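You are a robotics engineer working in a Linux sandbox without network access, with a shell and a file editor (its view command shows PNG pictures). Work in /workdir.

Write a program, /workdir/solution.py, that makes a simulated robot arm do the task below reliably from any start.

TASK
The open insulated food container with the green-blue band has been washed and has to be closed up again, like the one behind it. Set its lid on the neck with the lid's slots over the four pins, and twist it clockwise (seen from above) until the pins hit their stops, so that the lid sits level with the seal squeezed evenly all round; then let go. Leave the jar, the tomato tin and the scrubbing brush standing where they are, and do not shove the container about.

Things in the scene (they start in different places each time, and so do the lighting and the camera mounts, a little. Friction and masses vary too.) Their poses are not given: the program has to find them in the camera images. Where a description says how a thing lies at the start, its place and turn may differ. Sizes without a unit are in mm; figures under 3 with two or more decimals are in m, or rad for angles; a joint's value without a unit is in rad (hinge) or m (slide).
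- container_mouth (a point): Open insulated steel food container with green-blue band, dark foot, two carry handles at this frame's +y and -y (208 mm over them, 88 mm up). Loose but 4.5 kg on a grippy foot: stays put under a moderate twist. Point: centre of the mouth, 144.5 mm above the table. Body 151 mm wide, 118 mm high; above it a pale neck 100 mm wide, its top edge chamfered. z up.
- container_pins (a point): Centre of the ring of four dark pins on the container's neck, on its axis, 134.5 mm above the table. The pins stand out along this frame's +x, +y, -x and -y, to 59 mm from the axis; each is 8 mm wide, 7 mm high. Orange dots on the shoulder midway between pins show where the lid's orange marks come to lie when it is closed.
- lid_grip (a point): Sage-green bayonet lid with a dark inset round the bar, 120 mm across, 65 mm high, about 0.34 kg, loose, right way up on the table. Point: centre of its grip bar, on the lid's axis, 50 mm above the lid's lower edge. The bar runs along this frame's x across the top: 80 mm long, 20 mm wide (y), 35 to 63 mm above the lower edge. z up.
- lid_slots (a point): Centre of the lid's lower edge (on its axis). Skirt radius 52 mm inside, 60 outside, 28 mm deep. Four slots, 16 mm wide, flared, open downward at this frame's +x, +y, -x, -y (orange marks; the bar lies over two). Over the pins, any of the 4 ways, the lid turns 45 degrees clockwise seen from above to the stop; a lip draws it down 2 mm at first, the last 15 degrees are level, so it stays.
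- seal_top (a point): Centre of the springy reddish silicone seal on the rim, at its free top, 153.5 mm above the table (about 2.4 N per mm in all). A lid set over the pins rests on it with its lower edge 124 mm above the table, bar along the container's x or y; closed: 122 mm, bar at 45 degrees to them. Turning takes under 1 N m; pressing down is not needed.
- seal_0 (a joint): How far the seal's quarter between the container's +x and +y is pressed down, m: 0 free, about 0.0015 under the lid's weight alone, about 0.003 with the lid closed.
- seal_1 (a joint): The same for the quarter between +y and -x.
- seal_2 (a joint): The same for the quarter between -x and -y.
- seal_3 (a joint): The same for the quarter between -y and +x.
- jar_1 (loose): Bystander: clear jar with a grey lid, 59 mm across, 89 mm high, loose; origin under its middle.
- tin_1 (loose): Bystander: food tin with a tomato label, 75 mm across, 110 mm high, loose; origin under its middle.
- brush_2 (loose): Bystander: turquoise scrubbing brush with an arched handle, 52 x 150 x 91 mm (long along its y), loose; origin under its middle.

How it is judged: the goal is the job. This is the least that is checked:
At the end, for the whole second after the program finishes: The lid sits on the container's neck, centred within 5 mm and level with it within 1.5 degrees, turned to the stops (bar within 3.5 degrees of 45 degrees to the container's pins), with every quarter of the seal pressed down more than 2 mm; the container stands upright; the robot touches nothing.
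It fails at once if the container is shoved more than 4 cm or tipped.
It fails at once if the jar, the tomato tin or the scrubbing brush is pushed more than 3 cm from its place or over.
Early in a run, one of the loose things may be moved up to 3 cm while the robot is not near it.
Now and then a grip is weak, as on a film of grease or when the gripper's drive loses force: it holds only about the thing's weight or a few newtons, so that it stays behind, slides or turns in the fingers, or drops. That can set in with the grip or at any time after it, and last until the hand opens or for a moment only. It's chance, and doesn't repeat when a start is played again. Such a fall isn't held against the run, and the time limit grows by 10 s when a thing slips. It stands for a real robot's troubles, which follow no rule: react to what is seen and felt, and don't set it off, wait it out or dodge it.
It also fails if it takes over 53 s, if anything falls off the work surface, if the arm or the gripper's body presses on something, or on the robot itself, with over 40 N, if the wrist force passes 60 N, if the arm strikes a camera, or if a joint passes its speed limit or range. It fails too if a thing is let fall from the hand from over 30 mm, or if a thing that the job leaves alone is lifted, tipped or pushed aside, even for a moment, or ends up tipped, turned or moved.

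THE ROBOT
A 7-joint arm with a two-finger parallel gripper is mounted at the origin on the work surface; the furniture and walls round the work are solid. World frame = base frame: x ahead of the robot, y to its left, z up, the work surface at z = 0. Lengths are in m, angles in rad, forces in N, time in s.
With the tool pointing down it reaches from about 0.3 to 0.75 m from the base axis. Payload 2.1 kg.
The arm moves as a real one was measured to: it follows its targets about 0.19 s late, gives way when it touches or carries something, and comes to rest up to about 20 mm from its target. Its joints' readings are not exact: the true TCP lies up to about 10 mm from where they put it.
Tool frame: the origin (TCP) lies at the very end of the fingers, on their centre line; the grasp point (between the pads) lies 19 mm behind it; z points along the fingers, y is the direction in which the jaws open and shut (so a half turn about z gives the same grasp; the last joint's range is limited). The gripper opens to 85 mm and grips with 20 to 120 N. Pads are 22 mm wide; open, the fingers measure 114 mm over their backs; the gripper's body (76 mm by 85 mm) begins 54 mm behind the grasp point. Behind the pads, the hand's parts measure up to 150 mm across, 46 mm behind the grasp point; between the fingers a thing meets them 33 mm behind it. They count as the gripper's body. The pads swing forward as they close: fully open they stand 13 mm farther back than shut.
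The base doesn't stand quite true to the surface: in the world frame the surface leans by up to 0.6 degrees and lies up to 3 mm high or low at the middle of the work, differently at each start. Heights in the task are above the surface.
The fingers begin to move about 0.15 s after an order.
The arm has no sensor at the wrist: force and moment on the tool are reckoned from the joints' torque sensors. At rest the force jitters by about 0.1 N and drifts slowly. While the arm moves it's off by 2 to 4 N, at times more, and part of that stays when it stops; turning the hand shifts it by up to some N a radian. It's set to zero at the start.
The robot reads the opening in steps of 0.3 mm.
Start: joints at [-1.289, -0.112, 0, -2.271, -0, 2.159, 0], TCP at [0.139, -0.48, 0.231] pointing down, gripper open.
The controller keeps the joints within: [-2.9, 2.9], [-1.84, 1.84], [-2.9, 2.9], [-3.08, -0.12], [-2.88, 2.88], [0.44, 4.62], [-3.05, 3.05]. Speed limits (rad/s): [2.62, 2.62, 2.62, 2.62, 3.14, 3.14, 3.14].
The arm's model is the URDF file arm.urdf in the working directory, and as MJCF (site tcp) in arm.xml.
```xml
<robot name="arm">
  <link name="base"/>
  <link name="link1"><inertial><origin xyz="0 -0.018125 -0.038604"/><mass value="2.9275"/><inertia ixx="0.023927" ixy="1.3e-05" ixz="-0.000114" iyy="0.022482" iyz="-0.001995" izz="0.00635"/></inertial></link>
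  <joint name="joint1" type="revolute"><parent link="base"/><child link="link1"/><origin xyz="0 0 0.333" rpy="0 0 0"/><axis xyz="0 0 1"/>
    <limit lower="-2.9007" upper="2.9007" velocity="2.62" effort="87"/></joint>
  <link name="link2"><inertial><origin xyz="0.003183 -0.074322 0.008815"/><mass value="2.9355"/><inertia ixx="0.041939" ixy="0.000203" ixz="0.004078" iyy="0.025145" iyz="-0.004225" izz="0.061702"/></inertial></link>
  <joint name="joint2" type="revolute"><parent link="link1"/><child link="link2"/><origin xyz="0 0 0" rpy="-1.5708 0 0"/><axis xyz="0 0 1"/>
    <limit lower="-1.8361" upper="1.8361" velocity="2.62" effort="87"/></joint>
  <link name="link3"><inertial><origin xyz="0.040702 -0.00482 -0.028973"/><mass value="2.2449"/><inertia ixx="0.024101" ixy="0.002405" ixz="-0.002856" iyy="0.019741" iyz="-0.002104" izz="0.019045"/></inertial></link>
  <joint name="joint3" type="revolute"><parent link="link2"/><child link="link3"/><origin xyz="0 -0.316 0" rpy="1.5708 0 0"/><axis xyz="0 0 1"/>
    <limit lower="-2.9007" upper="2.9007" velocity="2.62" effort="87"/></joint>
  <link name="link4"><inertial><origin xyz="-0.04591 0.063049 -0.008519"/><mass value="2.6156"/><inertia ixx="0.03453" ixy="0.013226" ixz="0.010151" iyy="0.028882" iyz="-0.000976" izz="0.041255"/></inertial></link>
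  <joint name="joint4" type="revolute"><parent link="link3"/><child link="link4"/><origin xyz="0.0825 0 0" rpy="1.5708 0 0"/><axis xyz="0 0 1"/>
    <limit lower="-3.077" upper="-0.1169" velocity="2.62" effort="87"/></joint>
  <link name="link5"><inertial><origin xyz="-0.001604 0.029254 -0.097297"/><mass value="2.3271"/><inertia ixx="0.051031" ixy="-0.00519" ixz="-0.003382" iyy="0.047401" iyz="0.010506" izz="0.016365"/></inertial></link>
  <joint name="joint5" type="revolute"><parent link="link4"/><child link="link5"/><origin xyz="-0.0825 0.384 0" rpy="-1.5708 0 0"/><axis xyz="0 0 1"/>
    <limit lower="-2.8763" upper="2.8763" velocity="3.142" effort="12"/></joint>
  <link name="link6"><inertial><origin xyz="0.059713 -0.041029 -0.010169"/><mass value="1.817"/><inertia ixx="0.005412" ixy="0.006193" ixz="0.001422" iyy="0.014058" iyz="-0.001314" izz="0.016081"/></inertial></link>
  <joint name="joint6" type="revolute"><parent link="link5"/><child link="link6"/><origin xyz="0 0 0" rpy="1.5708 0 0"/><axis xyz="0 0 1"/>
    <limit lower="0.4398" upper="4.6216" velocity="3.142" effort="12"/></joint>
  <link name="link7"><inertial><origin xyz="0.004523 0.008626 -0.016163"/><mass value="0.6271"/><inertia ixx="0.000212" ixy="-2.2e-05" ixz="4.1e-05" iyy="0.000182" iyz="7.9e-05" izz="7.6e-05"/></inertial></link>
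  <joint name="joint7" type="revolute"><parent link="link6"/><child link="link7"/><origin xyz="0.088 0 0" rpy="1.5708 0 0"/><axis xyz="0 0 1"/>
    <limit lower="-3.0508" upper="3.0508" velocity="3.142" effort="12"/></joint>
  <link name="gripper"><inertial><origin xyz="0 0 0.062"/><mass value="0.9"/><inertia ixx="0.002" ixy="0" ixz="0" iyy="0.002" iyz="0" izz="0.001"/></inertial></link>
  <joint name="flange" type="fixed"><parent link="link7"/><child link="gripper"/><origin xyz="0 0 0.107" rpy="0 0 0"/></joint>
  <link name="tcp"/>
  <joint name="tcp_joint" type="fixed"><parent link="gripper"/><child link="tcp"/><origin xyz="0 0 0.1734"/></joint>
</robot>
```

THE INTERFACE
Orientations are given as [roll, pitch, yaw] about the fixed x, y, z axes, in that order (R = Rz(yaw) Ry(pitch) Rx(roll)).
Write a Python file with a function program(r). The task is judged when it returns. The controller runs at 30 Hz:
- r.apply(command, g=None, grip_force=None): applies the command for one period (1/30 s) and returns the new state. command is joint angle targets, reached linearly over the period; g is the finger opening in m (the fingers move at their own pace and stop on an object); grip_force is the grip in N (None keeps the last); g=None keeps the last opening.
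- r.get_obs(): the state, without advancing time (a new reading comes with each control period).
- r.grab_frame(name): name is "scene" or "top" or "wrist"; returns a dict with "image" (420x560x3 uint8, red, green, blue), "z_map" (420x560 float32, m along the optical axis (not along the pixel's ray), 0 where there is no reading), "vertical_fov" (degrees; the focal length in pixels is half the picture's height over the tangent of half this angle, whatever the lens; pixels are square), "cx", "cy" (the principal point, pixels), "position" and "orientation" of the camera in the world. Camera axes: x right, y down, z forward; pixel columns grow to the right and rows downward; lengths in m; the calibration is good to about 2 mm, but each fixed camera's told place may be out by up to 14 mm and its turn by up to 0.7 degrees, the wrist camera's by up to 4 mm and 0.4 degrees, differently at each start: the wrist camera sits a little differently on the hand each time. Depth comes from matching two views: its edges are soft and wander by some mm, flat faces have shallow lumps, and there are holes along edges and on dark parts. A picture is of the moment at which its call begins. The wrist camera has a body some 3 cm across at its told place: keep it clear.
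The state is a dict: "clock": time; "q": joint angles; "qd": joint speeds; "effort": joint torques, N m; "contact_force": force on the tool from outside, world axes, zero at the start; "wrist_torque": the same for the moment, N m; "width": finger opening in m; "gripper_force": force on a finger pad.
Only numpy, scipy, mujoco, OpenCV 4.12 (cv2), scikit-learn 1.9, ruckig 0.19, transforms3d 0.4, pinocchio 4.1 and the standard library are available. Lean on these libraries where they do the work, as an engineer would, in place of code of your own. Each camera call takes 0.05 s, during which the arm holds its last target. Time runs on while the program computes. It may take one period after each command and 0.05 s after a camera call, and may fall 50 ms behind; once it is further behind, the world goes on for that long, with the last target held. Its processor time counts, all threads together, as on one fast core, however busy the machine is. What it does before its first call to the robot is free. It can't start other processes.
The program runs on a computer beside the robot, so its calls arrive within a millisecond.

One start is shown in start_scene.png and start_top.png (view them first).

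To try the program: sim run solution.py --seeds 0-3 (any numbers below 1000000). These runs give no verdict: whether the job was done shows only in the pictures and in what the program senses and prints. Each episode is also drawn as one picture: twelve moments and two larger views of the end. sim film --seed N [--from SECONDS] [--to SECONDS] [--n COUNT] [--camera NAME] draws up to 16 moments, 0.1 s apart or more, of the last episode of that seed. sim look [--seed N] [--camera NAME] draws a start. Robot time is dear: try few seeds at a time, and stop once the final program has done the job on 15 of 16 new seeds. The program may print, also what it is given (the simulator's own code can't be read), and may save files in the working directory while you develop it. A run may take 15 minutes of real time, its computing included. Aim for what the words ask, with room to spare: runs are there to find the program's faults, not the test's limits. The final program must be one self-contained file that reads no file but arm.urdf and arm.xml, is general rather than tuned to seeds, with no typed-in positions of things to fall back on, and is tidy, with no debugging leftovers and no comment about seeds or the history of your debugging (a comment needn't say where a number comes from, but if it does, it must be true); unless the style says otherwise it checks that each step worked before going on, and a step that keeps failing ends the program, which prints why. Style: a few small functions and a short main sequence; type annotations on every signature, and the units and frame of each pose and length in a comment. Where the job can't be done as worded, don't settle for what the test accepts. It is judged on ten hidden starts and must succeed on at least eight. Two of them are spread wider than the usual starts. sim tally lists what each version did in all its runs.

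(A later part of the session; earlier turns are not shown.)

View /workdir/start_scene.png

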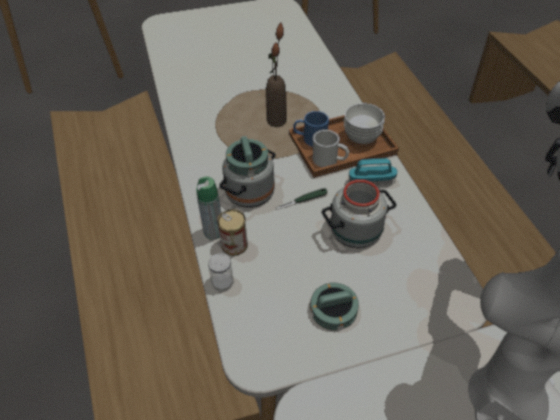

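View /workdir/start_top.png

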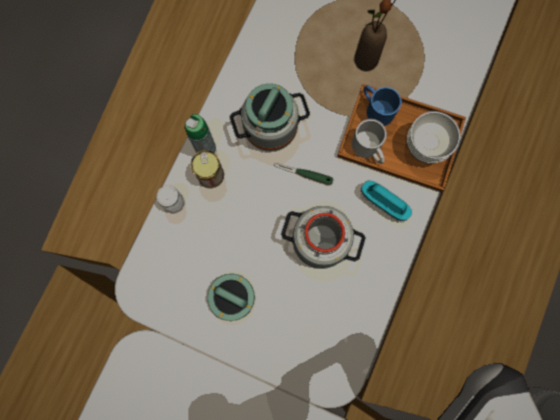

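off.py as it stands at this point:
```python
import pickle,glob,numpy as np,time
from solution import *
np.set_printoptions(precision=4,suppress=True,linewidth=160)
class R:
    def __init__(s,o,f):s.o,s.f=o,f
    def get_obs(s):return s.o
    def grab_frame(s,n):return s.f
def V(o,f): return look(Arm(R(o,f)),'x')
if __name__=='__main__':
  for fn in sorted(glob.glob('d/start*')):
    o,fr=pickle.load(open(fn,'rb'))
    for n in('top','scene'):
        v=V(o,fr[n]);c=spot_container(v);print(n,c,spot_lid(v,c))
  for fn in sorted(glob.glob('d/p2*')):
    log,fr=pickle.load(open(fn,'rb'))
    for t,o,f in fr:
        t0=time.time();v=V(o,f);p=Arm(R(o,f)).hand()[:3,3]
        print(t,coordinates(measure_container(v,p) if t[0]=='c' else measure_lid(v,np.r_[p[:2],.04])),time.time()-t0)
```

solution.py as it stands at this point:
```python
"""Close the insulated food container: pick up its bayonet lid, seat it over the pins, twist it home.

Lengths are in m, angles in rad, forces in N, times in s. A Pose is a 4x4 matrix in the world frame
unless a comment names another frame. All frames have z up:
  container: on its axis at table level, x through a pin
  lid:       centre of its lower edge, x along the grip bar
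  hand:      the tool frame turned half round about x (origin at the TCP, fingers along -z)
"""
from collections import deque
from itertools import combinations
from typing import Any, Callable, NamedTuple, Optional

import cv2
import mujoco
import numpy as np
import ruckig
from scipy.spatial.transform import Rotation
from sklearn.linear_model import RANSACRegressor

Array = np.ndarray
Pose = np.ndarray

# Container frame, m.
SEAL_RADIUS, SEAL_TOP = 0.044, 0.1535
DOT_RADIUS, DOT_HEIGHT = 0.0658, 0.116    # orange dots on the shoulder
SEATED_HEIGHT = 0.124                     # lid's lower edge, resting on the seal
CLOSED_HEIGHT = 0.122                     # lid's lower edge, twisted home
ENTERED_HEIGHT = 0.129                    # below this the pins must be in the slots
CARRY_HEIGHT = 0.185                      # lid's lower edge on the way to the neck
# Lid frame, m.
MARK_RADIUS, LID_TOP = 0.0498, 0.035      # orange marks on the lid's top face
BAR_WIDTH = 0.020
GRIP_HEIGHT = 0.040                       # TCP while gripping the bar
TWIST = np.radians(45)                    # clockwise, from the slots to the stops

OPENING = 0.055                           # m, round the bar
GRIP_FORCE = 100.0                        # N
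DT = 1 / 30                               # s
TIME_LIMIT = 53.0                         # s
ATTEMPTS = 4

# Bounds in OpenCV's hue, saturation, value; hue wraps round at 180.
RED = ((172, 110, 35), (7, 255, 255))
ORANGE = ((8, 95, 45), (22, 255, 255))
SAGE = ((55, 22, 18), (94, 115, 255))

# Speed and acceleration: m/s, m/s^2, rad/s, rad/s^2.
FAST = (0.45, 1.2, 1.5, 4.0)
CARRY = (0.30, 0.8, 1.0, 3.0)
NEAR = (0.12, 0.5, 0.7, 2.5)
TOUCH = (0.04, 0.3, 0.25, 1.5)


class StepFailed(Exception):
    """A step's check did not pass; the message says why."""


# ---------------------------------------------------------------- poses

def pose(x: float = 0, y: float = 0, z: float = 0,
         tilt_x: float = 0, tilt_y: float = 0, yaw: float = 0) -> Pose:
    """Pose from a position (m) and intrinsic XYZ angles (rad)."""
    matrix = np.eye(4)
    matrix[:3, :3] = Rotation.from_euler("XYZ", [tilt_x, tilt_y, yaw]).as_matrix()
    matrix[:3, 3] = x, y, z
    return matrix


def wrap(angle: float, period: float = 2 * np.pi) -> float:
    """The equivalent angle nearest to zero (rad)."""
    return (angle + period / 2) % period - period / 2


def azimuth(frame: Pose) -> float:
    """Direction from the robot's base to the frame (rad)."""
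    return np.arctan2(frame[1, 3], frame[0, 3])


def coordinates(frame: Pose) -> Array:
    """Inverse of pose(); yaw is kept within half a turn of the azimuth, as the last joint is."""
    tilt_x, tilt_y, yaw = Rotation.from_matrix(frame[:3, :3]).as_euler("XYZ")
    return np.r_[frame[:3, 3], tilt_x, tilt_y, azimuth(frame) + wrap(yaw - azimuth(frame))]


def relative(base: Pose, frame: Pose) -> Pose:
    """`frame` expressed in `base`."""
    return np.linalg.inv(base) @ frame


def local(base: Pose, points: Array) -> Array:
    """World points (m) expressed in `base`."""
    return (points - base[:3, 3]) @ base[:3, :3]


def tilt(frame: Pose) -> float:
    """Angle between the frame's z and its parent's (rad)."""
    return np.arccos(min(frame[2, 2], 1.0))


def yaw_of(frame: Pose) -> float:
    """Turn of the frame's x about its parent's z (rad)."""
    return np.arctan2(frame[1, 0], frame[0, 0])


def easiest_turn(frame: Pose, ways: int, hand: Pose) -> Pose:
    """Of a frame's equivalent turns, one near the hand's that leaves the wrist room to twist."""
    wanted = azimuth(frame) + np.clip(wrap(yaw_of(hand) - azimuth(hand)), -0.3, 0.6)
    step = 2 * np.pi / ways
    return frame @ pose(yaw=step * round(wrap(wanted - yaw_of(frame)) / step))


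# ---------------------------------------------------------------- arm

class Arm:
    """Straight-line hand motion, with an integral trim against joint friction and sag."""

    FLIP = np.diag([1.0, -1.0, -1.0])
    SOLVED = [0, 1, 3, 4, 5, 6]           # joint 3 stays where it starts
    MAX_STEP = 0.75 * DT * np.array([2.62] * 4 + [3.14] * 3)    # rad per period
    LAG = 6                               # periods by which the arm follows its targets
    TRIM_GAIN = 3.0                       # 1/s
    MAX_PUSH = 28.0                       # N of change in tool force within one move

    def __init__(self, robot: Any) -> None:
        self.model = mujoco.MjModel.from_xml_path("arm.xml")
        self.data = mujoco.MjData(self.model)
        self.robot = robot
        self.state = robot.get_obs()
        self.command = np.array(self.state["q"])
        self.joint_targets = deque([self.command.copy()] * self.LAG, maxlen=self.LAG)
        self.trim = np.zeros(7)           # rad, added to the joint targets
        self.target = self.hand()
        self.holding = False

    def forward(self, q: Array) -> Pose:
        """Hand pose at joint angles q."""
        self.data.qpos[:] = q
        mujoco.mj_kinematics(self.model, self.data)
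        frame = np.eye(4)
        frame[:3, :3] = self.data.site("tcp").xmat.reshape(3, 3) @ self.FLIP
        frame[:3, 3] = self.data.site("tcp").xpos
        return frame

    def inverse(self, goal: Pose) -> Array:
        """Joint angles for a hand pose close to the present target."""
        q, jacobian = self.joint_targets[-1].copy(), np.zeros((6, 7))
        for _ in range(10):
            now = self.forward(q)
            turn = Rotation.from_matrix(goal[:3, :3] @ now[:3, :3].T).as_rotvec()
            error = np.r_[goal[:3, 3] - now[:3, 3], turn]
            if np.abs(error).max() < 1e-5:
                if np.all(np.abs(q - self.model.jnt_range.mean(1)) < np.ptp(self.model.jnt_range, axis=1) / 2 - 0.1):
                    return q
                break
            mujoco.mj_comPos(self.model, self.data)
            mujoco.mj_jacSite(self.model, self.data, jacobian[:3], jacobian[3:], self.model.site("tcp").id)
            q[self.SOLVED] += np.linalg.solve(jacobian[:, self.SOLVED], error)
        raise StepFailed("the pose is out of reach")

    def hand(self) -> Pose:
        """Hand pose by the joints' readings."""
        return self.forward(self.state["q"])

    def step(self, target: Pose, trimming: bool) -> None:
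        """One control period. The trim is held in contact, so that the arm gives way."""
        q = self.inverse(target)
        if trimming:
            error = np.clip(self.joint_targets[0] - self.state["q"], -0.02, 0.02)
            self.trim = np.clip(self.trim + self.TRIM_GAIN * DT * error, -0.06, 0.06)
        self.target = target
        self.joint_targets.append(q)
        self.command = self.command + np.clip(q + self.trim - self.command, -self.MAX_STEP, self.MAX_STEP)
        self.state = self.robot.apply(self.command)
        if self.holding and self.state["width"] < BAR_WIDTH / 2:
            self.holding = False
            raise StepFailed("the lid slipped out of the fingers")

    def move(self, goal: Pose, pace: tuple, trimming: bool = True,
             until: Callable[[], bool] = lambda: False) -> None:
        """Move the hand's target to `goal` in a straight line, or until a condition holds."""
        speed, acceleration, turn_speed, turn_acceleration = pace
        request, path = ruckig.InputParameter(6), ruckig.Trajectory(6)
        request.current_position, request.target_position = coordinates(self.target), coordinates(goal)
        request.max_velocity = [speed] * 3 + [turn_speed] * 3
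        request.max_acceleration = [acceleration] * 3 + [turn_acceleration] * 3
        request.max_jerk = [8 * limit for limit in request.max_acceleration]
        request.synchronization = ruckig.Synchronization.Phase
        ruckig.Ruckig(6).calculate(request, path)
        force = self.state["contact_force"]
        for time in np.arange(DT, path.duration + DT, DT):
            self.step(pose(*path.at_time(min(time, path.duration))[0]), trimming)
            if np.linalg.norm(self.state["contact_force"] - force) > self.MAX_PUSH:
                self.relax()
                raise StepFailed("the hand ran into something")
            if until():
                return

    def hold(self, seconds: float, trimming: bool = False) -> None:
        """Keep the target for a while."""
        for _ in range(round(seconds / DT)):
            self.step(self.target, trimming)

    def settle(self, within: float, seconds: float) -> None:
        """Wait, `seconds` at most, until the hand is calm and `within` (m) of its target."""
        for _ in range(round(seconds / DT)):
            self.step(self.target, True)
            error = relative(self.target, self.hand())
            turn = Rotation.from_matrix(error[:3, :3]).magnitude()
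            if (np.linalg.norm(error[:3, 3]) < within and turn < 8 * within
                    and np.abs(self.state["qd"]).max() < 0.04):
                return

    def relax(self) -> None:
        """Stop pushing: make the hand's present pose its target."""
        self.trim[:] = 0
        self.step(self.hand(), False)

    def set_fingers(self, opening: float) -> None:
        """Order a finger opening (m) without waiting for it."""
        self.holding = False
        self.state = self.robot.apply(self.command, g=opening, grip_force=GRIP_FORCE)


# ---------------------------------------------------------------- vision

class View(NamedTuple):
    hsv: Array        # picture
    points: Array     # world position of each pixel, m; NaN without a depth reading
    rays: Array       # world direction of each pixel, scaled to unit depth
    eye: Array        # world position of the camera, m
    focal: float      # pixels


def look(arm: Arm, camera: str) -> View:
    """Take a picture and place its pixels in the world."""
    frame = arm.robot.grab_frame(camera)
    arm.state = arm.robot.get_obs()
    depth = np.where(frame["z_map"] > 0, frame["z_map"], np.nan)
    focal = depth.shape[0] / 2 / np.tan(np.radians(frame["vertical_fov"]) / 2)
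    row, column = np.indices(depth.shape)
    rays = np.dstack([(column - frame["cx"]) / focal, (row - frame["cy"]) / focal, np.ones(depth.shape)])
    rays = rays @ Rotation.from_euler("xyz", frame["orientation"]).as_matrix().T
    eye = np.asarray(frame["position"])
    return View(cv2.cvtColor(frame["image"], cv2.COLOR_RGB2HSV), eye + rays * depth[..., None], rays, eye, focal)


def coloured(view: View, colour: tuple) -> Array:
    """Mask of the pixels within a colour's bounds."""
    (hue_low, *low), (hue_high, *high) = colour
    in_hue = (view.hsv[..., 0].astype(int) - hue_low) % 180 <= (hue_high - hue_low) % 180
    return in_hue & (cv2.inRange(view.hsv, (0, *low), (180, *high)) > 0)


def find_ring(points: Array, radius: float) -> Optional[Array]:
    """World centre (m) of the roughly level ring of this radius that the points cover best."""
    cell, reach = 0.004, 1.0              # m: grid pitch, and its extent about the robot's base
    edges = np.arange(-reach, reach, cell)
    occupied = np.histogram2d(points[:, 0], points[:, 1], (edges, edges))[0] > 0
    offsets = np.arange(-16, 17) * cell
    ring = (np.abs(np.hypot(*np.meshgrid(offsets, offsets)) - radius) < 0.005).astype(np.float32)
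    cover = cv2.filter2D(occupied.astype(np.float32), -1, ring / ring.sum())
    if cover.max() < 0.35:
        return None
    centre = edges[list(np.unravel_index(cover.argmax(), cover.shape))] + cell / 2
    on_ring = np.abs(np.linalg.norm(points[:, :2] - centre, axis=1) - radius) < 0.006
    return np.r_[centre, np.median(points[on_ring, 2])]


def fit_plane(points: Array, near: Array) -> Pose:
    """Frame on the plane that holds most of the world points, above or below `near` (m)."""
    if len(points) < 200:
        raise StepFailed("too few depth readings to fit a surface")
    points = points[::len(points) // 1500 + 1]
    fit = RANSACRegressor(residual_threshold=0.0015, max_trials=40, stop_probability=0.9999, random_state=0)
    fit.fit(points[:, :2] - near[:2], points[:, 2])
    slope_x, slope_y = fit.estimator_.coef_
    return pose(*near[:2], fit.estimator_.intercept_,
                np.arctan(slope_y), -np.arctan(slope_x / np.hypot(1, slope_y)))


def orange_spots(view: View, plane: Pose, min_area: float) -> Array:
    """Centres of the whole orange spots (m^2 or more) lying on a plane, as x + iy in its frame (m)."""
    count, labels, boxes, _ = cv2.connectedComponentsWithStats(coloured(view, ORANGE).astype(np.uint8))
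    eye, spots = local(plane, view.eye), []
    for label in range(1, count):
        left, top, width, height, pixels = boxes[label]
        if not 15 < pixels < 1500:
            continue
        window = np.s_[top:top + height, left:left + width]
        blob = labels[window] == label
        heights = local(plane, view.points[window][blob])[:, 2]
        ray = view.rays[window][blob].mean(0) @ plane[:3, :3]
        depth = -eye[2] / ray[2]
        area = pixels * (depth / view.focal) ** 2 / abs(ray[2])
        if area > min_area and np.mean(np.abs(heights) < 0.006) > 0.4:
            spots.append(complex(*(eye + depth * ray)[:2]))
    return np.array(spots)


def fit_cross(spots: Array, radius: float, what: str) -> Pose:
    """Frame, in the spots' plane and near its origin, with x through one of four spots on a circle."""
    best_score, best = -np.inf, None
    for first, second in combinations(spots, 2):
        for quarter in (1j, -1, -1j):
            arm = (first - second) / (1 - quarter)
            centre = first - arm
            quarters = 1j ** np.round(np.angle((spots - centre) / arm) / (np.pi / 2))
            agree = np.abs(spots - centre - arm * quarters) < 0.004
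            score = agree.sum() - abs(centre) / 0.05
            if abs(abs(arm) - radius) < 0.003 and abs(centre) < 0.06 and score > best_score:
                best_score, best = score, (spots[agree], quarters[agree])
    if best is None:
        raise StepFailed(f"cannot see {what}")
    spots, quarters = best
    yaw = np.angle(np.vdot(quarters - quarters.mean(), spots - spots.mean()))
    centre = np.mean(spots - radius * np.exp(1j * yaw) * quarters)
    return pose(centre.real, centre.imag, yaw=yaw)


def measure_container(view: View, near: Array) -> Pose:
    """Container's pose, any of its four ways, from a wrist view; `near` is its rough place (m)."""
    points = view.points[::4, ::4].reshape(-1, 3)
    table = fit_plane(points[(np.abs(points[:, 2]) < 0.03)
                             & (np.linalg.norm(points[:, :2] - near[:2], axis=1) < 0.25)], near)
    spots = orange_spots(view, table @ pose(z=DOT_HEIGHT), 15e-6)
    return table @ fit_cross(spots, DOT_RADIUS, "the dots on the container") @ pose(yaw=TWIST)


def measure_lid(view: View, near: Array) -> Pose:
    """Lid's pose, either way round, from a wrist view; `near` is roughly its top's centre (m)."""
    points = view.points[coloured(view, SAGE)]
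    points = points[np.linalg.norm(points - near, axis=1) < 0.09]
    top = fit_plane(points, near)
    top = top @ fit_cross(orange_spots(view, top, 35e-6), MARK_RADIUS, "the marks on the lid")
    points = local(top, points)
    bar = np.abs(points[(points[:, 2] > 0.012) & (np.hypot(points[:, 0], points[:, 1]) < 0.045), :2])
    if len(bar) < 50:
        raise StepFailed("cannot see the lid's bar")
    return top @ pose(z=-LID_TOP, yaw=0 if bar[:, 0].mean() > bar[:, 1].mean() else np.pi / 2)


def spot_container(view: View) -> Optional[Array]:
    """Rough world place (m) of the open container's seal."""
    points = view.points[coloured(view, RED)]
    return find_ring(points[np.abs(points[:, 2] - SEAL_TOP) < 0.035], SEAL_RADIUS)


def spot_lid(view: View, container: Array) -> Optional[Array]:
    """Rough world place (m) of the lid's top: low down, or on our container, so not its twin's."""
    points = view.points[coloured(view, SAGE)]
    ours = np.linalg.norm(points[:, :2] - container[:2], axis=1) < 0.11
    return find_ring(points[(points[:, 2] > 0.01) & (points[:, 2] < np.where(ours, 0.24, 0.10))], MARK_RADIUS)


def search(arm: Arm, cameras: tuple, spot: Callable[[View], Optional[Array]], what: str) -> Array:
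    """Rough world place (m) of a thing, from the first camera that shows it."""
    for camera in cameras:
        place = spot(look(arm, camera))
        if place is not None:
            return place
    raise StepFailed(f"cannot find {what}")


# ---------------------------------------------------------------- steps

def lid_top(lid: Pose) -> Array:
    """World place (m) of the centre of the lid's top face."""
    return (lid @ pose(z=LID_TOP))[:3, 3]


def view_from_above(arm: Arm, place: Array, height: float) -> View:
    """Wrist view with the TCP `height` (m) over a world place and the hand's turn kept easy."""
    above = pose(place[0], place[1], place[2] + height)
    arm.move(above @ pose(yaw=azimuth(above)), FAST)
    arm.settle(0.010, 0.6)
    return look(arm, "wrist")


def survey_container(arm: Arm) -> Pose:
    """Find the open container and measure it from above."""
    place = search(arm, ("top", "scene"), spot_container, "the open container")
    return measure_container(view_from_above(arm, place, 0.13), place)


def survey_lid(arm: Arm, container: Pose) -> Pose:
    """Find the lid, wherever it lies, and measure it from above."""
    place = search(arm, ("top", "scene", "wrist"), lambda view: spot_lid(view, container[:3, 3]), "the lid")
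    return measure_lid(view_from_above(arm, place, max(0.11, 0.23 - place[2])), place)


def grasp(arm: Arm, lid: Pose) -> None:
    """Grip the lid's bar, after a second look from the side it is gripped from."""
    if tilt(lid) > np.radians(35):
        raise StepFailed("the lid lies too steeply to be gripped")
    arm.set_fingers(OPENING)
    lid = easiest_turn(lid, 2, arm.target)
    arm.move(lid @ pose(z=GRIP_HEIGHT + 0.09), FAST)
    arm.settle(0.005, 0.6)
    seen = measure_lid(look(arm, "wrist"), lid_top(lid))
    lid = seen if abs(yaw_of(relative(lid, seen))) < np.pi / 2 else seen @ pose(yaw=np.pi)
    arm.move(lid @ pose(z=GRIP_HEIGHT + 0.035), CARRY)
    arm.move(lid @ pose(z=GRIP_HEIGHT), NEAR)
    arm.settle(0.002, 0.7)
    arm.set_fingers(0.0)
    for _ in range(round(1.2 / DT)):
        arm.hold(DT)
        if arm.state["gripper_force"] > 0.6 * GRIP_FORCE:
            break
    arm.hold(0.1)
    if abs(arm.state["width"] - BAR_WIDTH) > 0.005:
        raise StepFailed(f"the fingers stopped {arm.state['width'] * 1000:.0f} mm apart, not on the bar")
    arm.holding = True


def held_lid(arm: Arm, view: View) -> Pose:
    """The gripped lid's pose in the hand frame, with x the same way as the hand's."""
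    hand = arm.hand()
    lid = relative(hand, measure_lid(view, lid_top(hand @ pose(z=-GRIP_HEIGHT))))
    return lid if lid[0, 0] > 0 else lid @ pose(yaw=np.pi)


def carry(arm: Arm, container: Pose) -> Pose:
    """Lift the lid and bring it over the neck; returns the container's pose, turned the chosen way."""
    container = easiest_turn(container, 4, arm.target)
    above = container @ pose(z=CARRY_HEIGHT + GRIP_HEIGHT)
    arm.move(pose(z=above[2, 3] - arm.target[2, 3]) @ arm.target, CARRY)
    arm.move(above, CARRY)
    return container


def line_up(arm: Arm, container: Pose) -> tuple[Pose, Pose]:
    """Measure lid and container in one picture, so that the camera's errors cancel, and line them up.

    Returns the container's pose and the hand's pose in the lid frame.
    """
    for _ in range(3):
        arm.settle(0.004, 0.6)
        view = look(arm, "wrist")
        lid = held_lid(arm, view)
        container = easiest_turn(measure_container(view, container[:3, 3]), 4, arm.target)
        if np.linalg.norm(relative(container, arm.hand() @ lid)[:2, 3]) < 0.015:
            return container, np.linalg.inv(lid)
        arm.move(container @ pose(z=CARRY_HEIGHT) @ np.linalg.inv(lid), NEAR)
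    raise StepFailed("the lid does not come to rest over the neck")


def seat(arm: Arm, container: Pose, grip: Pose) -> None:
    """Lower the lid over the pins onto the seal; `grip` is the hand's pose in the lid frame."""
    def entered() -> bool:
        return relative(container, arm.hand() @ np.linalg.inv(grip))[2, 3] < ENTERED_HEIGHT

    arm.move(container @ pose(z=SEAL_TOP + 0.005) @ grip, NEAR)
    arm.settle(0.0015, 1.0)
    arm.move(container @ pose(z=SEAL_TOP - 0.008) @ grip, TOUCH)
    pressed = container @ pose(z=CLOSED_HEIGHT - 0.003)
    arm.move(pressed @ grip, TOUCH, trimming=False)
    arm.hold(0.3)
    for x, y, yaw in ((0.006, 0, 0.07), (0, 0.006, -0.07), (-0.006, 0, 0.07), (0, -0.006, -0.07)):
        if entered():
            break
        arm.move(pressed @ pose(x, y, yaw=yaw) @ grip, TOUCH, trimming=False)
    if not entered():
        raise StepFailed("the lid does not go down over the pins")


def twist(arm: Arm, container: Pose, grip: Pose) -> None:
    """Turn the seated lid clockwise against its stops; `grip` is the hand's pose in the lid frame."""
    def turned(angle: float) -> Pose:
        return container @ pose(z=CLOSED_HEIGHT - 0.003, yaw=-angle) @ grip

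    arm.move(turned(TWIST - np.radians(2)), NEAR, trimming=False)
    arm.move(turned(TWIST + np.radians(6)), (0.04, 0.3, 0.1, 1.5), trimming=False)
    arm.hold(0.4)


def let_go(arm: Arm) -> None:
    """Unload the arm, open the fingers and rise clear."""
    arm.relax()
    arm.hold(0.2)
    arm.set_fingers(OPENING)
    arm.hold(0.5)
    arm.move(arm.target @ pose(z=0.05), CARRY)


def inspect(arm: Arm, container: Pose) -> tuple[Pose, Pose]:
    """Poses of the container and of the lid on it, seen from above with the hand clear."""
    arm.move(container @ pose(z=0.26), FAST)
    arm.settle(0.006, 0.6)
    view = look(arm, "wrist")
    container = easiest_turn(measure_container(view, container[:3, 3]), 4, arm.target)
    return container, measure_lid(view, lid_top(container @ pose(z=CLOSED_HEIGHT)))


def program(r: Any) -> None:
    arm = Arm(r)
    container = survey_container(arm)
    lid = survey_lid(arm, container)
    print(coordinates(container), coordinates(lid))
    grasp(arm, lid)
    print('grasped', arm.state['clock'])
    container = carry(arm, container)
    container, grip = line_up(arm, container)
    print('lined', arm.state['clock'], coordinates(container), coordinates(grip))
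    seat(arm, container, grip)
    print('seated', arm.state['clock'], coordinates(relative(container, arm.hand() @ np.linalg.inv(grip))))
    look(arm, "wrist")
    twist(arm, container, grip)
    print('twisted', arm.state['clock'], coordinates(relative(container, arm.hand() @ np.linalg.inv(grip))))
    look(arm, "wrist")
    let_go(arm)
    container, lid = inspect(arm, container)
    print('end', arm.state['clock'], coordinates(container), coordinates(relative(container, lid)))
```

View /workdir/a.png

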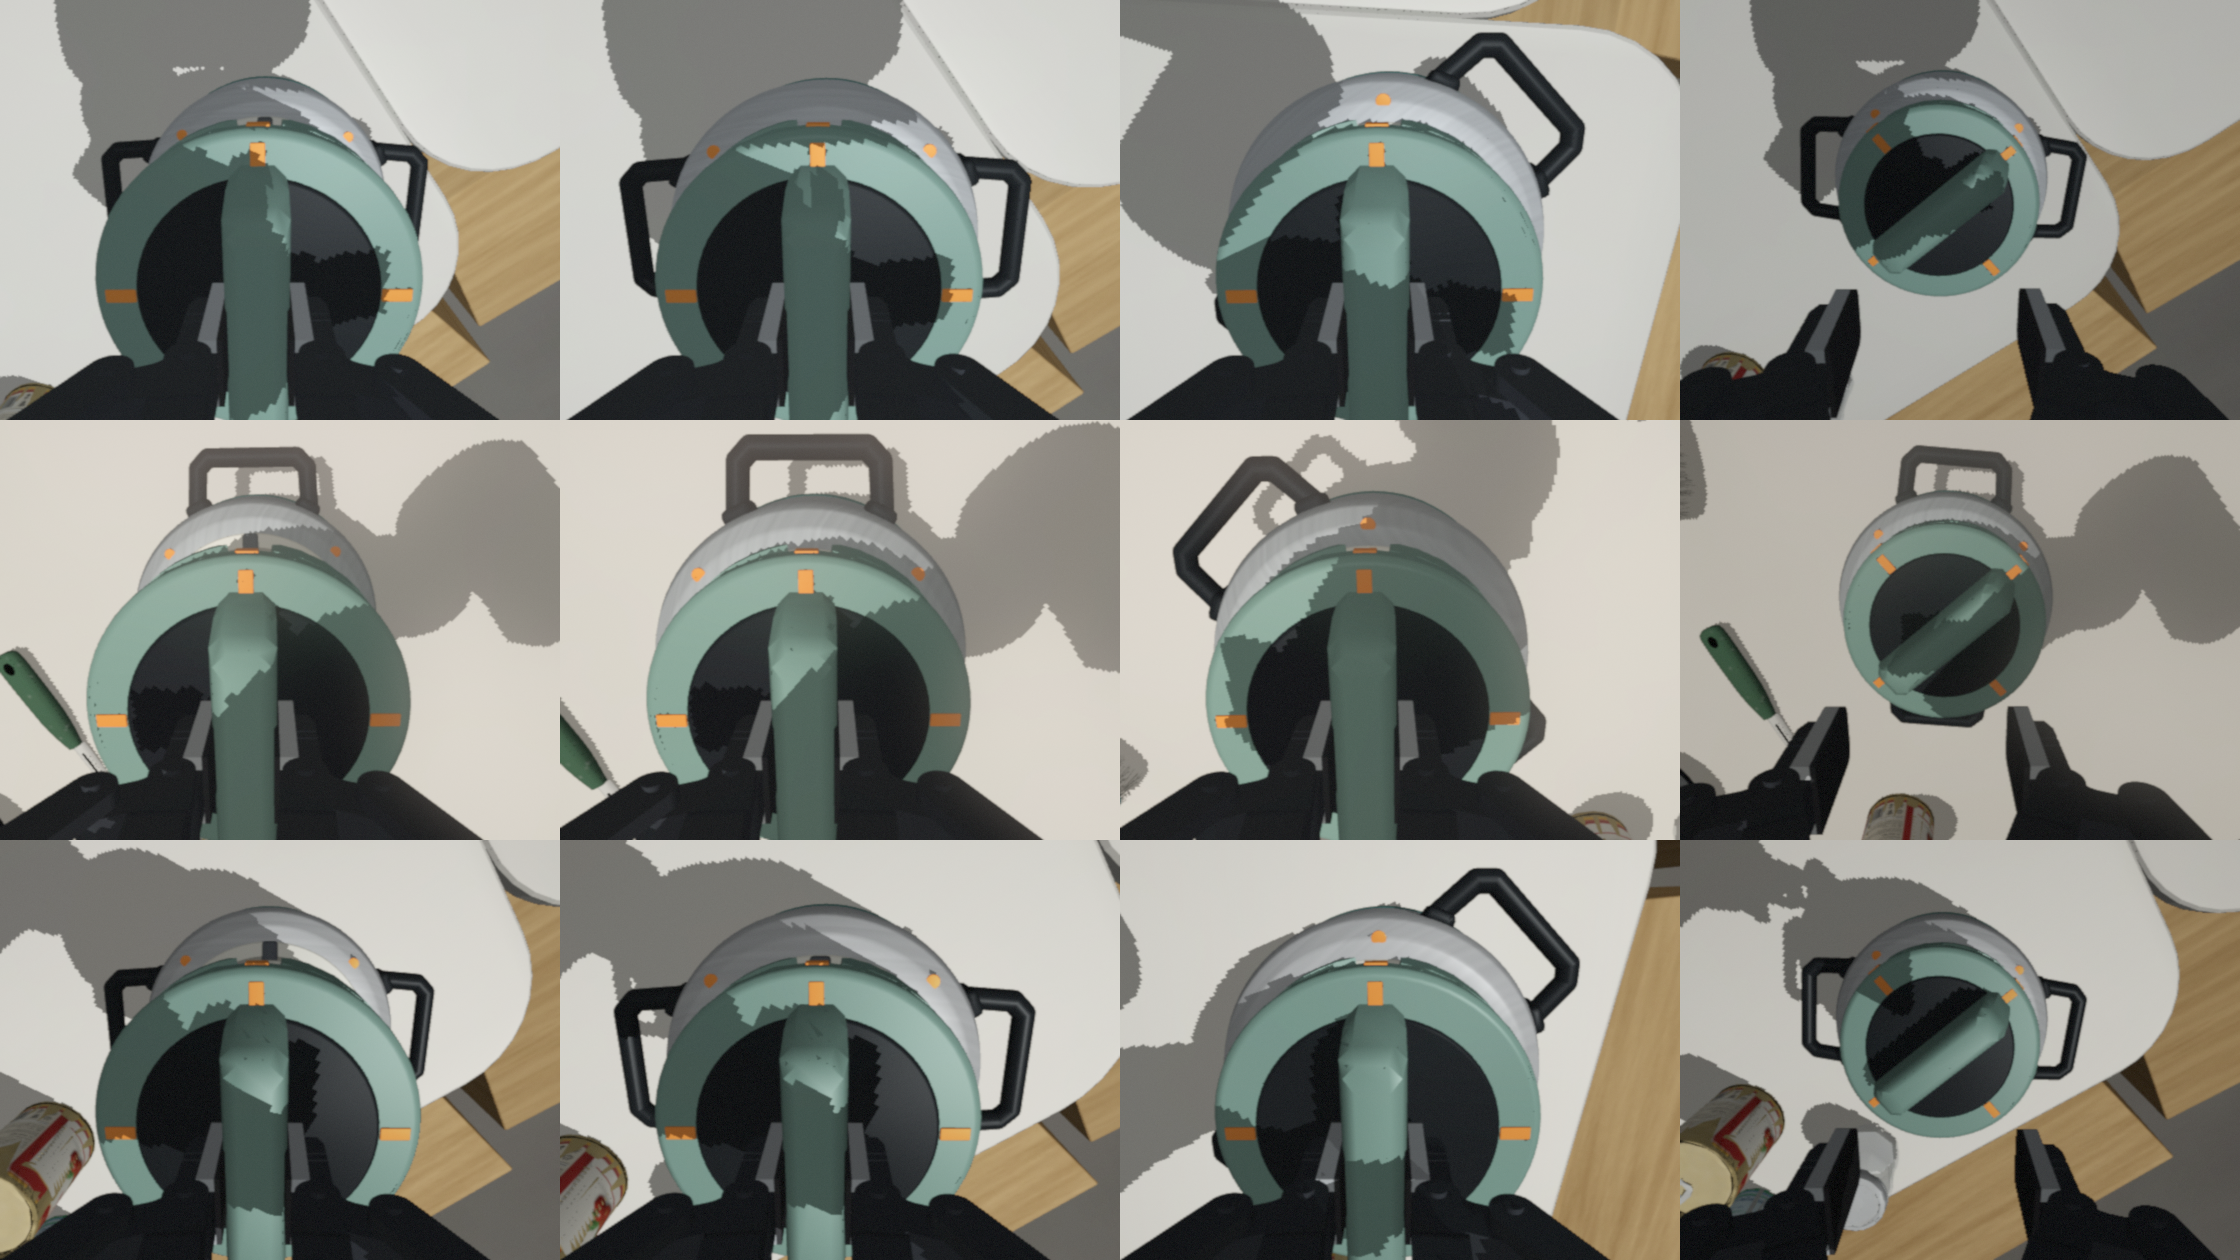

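```bash
cd /workdir; cat > ed.py <<'E'
s=open('solution.py').read()
s=s.replace('''    top = top @ fit_cross(orange_spots(view, top, 35e-6), MARK_RADIUS, "the marks on the lid")
    points = local(top, points)
''','''    top = top @ fit_cross(orange_spots(view, top, 35e-6), MARK_RADIUS, "the marks on the lid")
    # The rounded edge and the bar's foot bias the first plane, so fit again on the flat band alone.
    x, y, z = local(top, points).T
    band = points[(np.abs(np.hypot(x, y) - MARK_RADIUS) < 0.004) & (np.abs(z) < 0.004)]
    top = fit_plane(band, top[:3, 3])
    top = top @ fit_cross(orange_spots(view, top, 35e-6), MARK_RADIUS, "the marks on the lid")
    points = local(top, points)
''')
s=s.replace("from collections import deque\n","from collections import deque\nfrom dataclasses import dataclass\n")
s=s.replace("TIME_LIMIT = 53.0                         # s\n","")
s=s.replace("SEATED_HEIGHT = 0.124                     # lid's lower edge, resting on the seal\n","")
s=s.replace("CARRY_HEIGHT =","PRESSED_HEIGHT = 0.115                    # target for the lower edge: presses with a few N\nCARRY_HEIGHT =")
s=s.replace("TOUCH = (0.04, 0.3, 0.25, 1.5)\n","TOUCH = (0.04, 0.3, 0.25, 1.5)\nCREEP = (0.02, 0.3, 0.09, 1.5)\n")
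s=s.replace("MAX_PUSH = 28.0","MAX_PUSH = 25.0")
s=s[:s.index("def search(")]+'''def search(arm: Arm, cameras: tuple, spot: Callable[[View], Optional[Array]]) -> Optional[Array]:
    """Rough world place (m) of a thing, from the first camera that shows it."""
    places = (spot(look(arm, camera)) for camera in cameras)
    return next((place for place in places if place is not None), None)


def lid_top(lid: Pose) -> Array:
    """World place (m) of the centre of the lid's top face."""
    return (lid @ pose(z=LID_TOP))[:3, 3]


def held_lid(view: View, hand: Pose) -> Pose:
    """World pose of the gripped lid, with x the same way as the hand's."""
    lid = measure_lid(view, lid_top(hand @ pose(z=-GRIP_HEIGHT)))
    return lid if relative(hand, lid)[0, 0] > 0 else lid @ pose(yaw=np.pi)


def over_pins(container: Pose, lid: Pose) -> bool:
    """Whether the lid is down on the neck with the pins in its slots."""
    lid = relative(container, lid)
    return np.linalg.norm(lid[:2, 3]) < 0.015 and lid[2, 3] < ENTERED_HEIGHT and tilt(lid) < np.radians(5)


def twist_left(container: Pose, lid: Pose) -> float:
    """Clockwise turn (rad) that a lid over the pins still has to make."""
    return TWIST / 2 + wrap(yaw_of(relative(container, lid)) + TWIST / 2, np.pi / 2)


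# ---------------------------------------------------------------- steps

@dataclass
class Scene:
    """What has been measured so far, as world poses."""
    container: Optional[Pose] = None
    lid_rest: Optional[Pose] = None       # where the lid last lay flat on the table


def view_from_above(arm: Arm, place: Array) -> View:
    """Wrist view from well above a world place (m)."""
    above = pose(place[0], place[1], max(place[2] + 0.12, 0.23))
    arm.move(above @ pose(yaw=azimuth(above)), FAST)
    arm.settle(0.010, 0.6)
    return look(arm, "wrist")


def survey_container(arm: Arm) -> Pose:
    """Find the open container and measure it from above."""
    place = search(arm, ("top", "scene", "wrist"), spot_container)
    if place is None:
        raise StepFailed("cannot find the open container")
    return measure_container(view_from_above(arm, place), place)


def survey_lid(arm: Arm, container: Pose) -> Pose:
    """Find the lid, wherever it lies, and measure it from above."""
    def spot(view: View) -> Optional[Array]:
        return spot_lid(view, container[:3, 3])

    place = search(arm, ("top", "wrist", "scene"), spot)
    if place is None:
        arm.move(arm.start @ pose(z=0.05), FAST)    # out of the fixed cameras' way
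        place = search(arm, ("top", "scene"), spot)
    if place is None:
        raise StepFailed("cannot find the lid")
    return measure_lid(view_from_above(arm, place), place)


def grasp(arm: Arm, lid: Pose) -> None:
    """Grip the lid's bar, after a second look from the side it is gripped from."""
    if tilt(lid) > np.radians(35):
        raise StepFailed("the lid lies too steeply to be gripped")
    arm.set_fingers(OPENING)
    lid = easiest_turn(lid, 2, arm.target)
    arm.move(lid @ pose(z=GRIP_HEIGHT + 0.09), FAST)
    arm.settle(0.005, 0.6)
    lid = held_lid(look(arm, "wrist"), lid @ pose(z=GRIP_HEIGHT))
    arm.move(lid @ pose(z=GRIP_HEIGHT + 0.035), CARRY)
    arm.move(lid @ pose(z=GRIP_HEIGHT), NEAR)
    arm.settle(0.002, 0.7)
    arm.set_fingers(0.0)
    for _ in range(round(1.2 / DT)):
        arm.hold(DT)
        if arm.state["gripper_force"] > 0.6 * GRIP_FORCE:
            break
    arm.hold(0.1)
    if abs(arm.state["width"] - BAR_WIDTH) > 0.005:
        raise StepFailed(f"the fingers stopped {arm.state['width'] * 1000:.0f} mm apart, not on the bar")
    arm.holding = True


def rise(arm: Arm) -> None:
    """Go straight up until a held lid would clear the container."""
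    arm.move(pose(z=max(CARRY_HEIGHT + GRIP_HEIGHT - arm.target[2, 3], 0)) @ arm.target, CARRY)


def carry(arm: Arm, container: Pose) -> tuple[Pose, Pose]:
    """Bring the lid over the neck and measure both in one picture, so that the camera's errors cancel.

    Returns the container's pose, turned the way the lid will go on, and the hand's pose in the lid frame.
    """
    rise(arm)
    container = easiest_turn(container, 4, arm.target)
    for beyond in (0.015, 0.055):         # m past the axis, so that the lid does not hide the dots
        arm.move(container @ pose(x=beyond, z=CARRY_HEIGHT + GRIP_HEIGHT), CARRY)
        arm.settle(0.005, 0.6)
        hand, view = arm.hand(), look(arm, "wrist")
        grip = relative(held_lid(view, hand), hand)
        with suppress(StepFailed):
            seen = measure_container(view, container[:3, 3])
            return seen @ pose(yaw=np.pi / 2 * round(yaw_of(relative(seen, container)) / (np.pi / 2))), grip
    raise StepFailed("cannot see the container's dots past the lid")


def seat(arm: Arm, container: Pose, grip: Pose) -> None:
    """Lower the lid over the pins onto the seal; `grip` is the hand's pose in the lid frame."""
    def entered() -> bool:
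        return over_pins(container, arm.hand() @ np.linalg.inv(grip))

    arm.move(container @ pose(z=SEAL_TOP + 0.018) @ grip, NEAR)
    arm.settle(0.002, 0.7)
    arm.move(container @ pose(z=SEAL_TOP - 0.008) @ grip, TOUCH)
    pressed = container @ pose(z=PRESSED_HEIGHT)
    arm.move(pressed @ grip, TOUCH, trimming=False)
    arm.hold(0.3)
    # If it has caught on the neck or the pins, work it round in a small circle.
    for x, y, yaw in ((0.007, 0, 0.07), (0, 0.007, -0.07), (-0.007, 0, 0.07), (0, -0.007, -0.07), (0, 0, 0)):
        if entered():
            return
        arm.move(pressed @ pose(x, y, yaw=yaw) @ grip, TOUCH, trimming=False)
    if not entered():
        raise StepFailed("the lid does not go down over the pins")


def twist(arm: Arm, container: Pose) -> None:
    """Turn the lid clockwise until the stops are felt, and no further, or the container would turn."""
    start, lid = arm.hand(), held_lid(look(arm, "wrist"), arm.hand())
    if not over_pins(container, lid):
        raise StepFailed("the lid is not down over the pins")
    angle, grip = twist_left(container, lid), relative(lid, start)
    # The axis is where the neck now holds the lid, upright on the container.
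    x, y = relative(container, lid)[:2, 3]
    closed = container @ pose(x, y, PRESSED_HEIGHT, yaw=yaw_of(relative(container, lid)) - angle)
    if angle > np.radians(4):
        arm.move(closed @ pose(yaw=np.radians(3)) @ grip, NEAR, trimming=False)
    arm.hold(0.2)
    running_torque = arm.state["wrist_torque"][2]

    def at_stops() -> bool:
        past = -yaw_of(relative(start, arm.hand())) - angle
        resisting = arm.state["wrist_torque"][2] - running_torque > STOP_TORQUE
        return past > np.radians(-0.7 if resisting else 1.0)

    arm.move(closed @ pose(yaw=-np.radians(8)) @ grip, CREEP, trimming=False, until=at_stops)


def let_go(arm: Arm) -> None:
    """Unload the arm, open the fingers and back away along them."""
    arm.relax()
    arm.hold(0.2)
    arm.set_fingers(max(OPENING, arm.state["width"]))
    arm.hold(0.5)
    arm.move(arm.target @ pose(z=0.05), CARRY)


def inspect(arm: Arm, scene: Scene) -> None:
    """Check from above, with the hand clear, that the lid is closed."""
    arm.move(scene.container @ pose(z=0.26), FAST)
    arm.settle(0.006, 0.6)
    view = look(arm, "wrist")
    scene.container = measure_container(view, scene.container[:3, 3])
    lid = measure_lid(view, lid_top(scene.container @ pose(z=CLOSED_HEIGHT)))
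    short, lid = np.degrees(twist_left(scene.container, lid)), relative(scene.container, lid)
    off, lean = np.linalg.norm(lid[:2, 3]), np.degrees(tilt(lid))
    report = (f"the lid is {short:.1f} deg short of the stops, {off * 1000:.1f} mm off centre, "
              f"{lean:.1f} deg off level and {lid[2, 3] * 1000:.1f} mm up")
    if abs(short) > 2 or off > 0.004 or lean > 1.5 or abs(lid[2, 3] - CLOSED_HEIGHT) > 0.002:
        raise StepFailed(report)
    print(f"Closed: {report}.")


def back_off(arm: Arm, scene: Scene) -> None:
    """After a failed step: set down a lid that is still in the air, free the hand and rise clear."""
    if arm.holding and scene.lid_rest is not None:
        x, y, z = relative(scene.container, arm.hand())[:3, 3]
        if np.hypot(x, y) > 0.015 or z - GRIP_HEIGHT > SEAL_TOP - 0.012:
            rest = easiest_turn(scene.lid_rest, 2, arm.target)
            with suppress(StepFailed):
                rise(arm)
                arm.move(rest @ pose(z=CARRY_HEIGHT + GRIP_HEIGHT), CARRY)
                arm.move(rest @ pose(z=GRIP_HEIGHT + 0.03), CARRY)
                weight = arm.state["contact_force"][2]
                arm.move(rest @ pose(z=GRIP_HEIGHT - 0.005), TOUCH, trimming=False,
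                         until=lambda: arm.state["contact_force"][2] - weight > 7)
                arm.hold(0.3)
    arm.holding = False
    let_go(arm)
    rise(arm)


def close_container(arm: Arm, scene: Scene) -> None:
    """One attempt, from wherever the lid now lies."""
    if scene.container is None:
        scene.container = survey_container(arm)
    lid = survey_lid(arm, scene.container)
    if relative(scene.container, lid)[2, 3] < 0.01:
        scene.lid_rest = lid
    grasp(arm, lid)
    if over_pins(scene.container, lid):
        scene.container = easiest_turn(scene.container, 4, arm.target)
    else:
        scene.container, grip = carry(arm, scene.container)
        seat(arm, scene.container, grip)
    twist(arm, scene.container)
    let_go(arm)
    inspect(arm, scene)


def program(r: Any) -> None:
    """Close the container, starting afresh from what the cameras show whenever a step fails."""
    arm, scene = Arm(r), Scene()
    for attempt in range(1, ATTEMPTS + 1):
        try:
            close_container(arm, scene)
            return
        except StepFailed as reason:
            print(f"Attempt {attempt} failed at {arm.state['clock']:.1f} s: {reason}.")
        try:
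            back_off(arm, scene)
        except StepFailed as reason:
            print(f"Stopping, as the hand cannot get clear: {reason}.")
            return
    print(f"Giving up: the container is not closed after {ATTEMPTS} attempts.")
'''
s=s.replace("from dataclasses","from contextlib import suppress\nfrom dataclasses")
s=s.replace("        self.target = self.hand()\n","        self.start = self.target = self.hand()\n")
s=s.replace("DT = 1 / 30","STOP_TORQUE = 0.15                        # N m above the running torque\nDT = 1 / 30")
open('solution.py','w').write(s)
E
python ed.py
cat > t5.py <<'E'
import sys
from off import *
for fn in sys.argv[1:]:
    log,fr=pickle.load(open(fn,'rb'));a=Arm(R(*fr[0][1:]))
    w=[x for x in fr if x[0]=='wrist']
    for x in w[-4:-1]:
        a.state=x[1];v=V(*x[1:]);print(coordinates(relative(a.hand(),held_lid(v,a.hand()))))
    x=w[-1];a.state=x[1];v=V(*x[1:]);c=measure_container(v,a.hand()[:3,3]);l=measure_lid(v,lid_top(c@pose(z=.122)));print('  end',coordinates(relative(c,l)),np.degrees(twist_left(c,l)))
E
python t5.py d/run_38161.pk d/run_38276.pk d/run_36203.pk; python off.py | tail -14
```

```text
[-0.002   0.0007 -0.0371 -0.0031  0.0055  0.0024]
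[-0.0016  0.0007 -0.037  -0.0017 -0.0036  0.003 ]
[-0.0017  0.0008 -0.0369 -0.0015 -0.0043  0.0074]
  end [-0.0002 -0.0004  0.1218 -0.0021  0.0011  0.7923] 0.3952154893081207
[ 0.0002 -0.0032 -0.0381  0.0006  0.0131  0.0021]
[ 0.0001 -0.0033 -0.0382 -0.0028  0.0169  0.0022]
[-0.0001 -0.0035 -0.038  -0.0064  0.0154  0.0093]
  end [-0.0004 -0.0001  0.122   0.0016 -0.0012 -5.4955] 0.12925694404873092
[-0.0025  0.0005 -0.0377  0.0058  0.0103 -0.0001]
[-0.0026  0.0004 -0.0378  0.0038  0.0129 -0.0022]
[-0.0027  0.0003 -0.0377  0.0047  0.0135  0.0036]
  end [-0.0003 -0.0001  0.1214  0.0004  0.     -5.4956] 0.1253904563787912
c30 [ 0.4349  0.1844  0.0095 -0.0023 -0.0136 -1.1718] 0.01745915412902832
c24 [ 0.4342  0.1853  0.0091 -0.003  -0.0119  1.9713] 0.015437126159667969
c20 [ 0.434   0.1859  0.0091 -0.0026 -0.0139 -1.1704] 0.013645410537719727
c20r [ 0.4334  0.1868  0.0092  0.0017 -0.0161 -1.1701] 0.014908075332641602
l24 [ 0.5487 -0.0544  0.0088 -0.0115 -0.0057  2.2184] 0.031177520751953125
l15 [ 0.5492 -0.0526  0.0085 -0.007  -0.0041  2.2202] 0.029767990112304688
l10 [ 0.5493 -0.0518  0.0084 -0.007  -0.0038  2.2206] 0.029358625411987305
c30 [ 0.5224 -0.0921  0.0059 -0.0131  0.0011  2.2642] 0.016170978546142578
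c24 [ 0.5225 -0.0911  0.0058 -0.0117 -0.     -2.4475] 0.014841556549072266
c20 [ 0.5225 -0.0904  0.0056 -0.0107 -0.0001 -2.4461] 0.014684438705444336
c20r [ 0.5249 -0.0889  0.0057 -0.0098 -0.0011 -2.4463] 0.01449728012084961
l24 [ 0.5564  0.112   0.0058 -0.0085 -0.0004  1.637 ] 0.03147625923156738
l15 [ 0.5562  0.1132  0.0059 -0.0118 -0.0019  1.6383] 0.0313265323638916
l10 [ 0.5561  0.114   0.0059 -0.01    0.0003  1.6396] 0.032724618911743164
```

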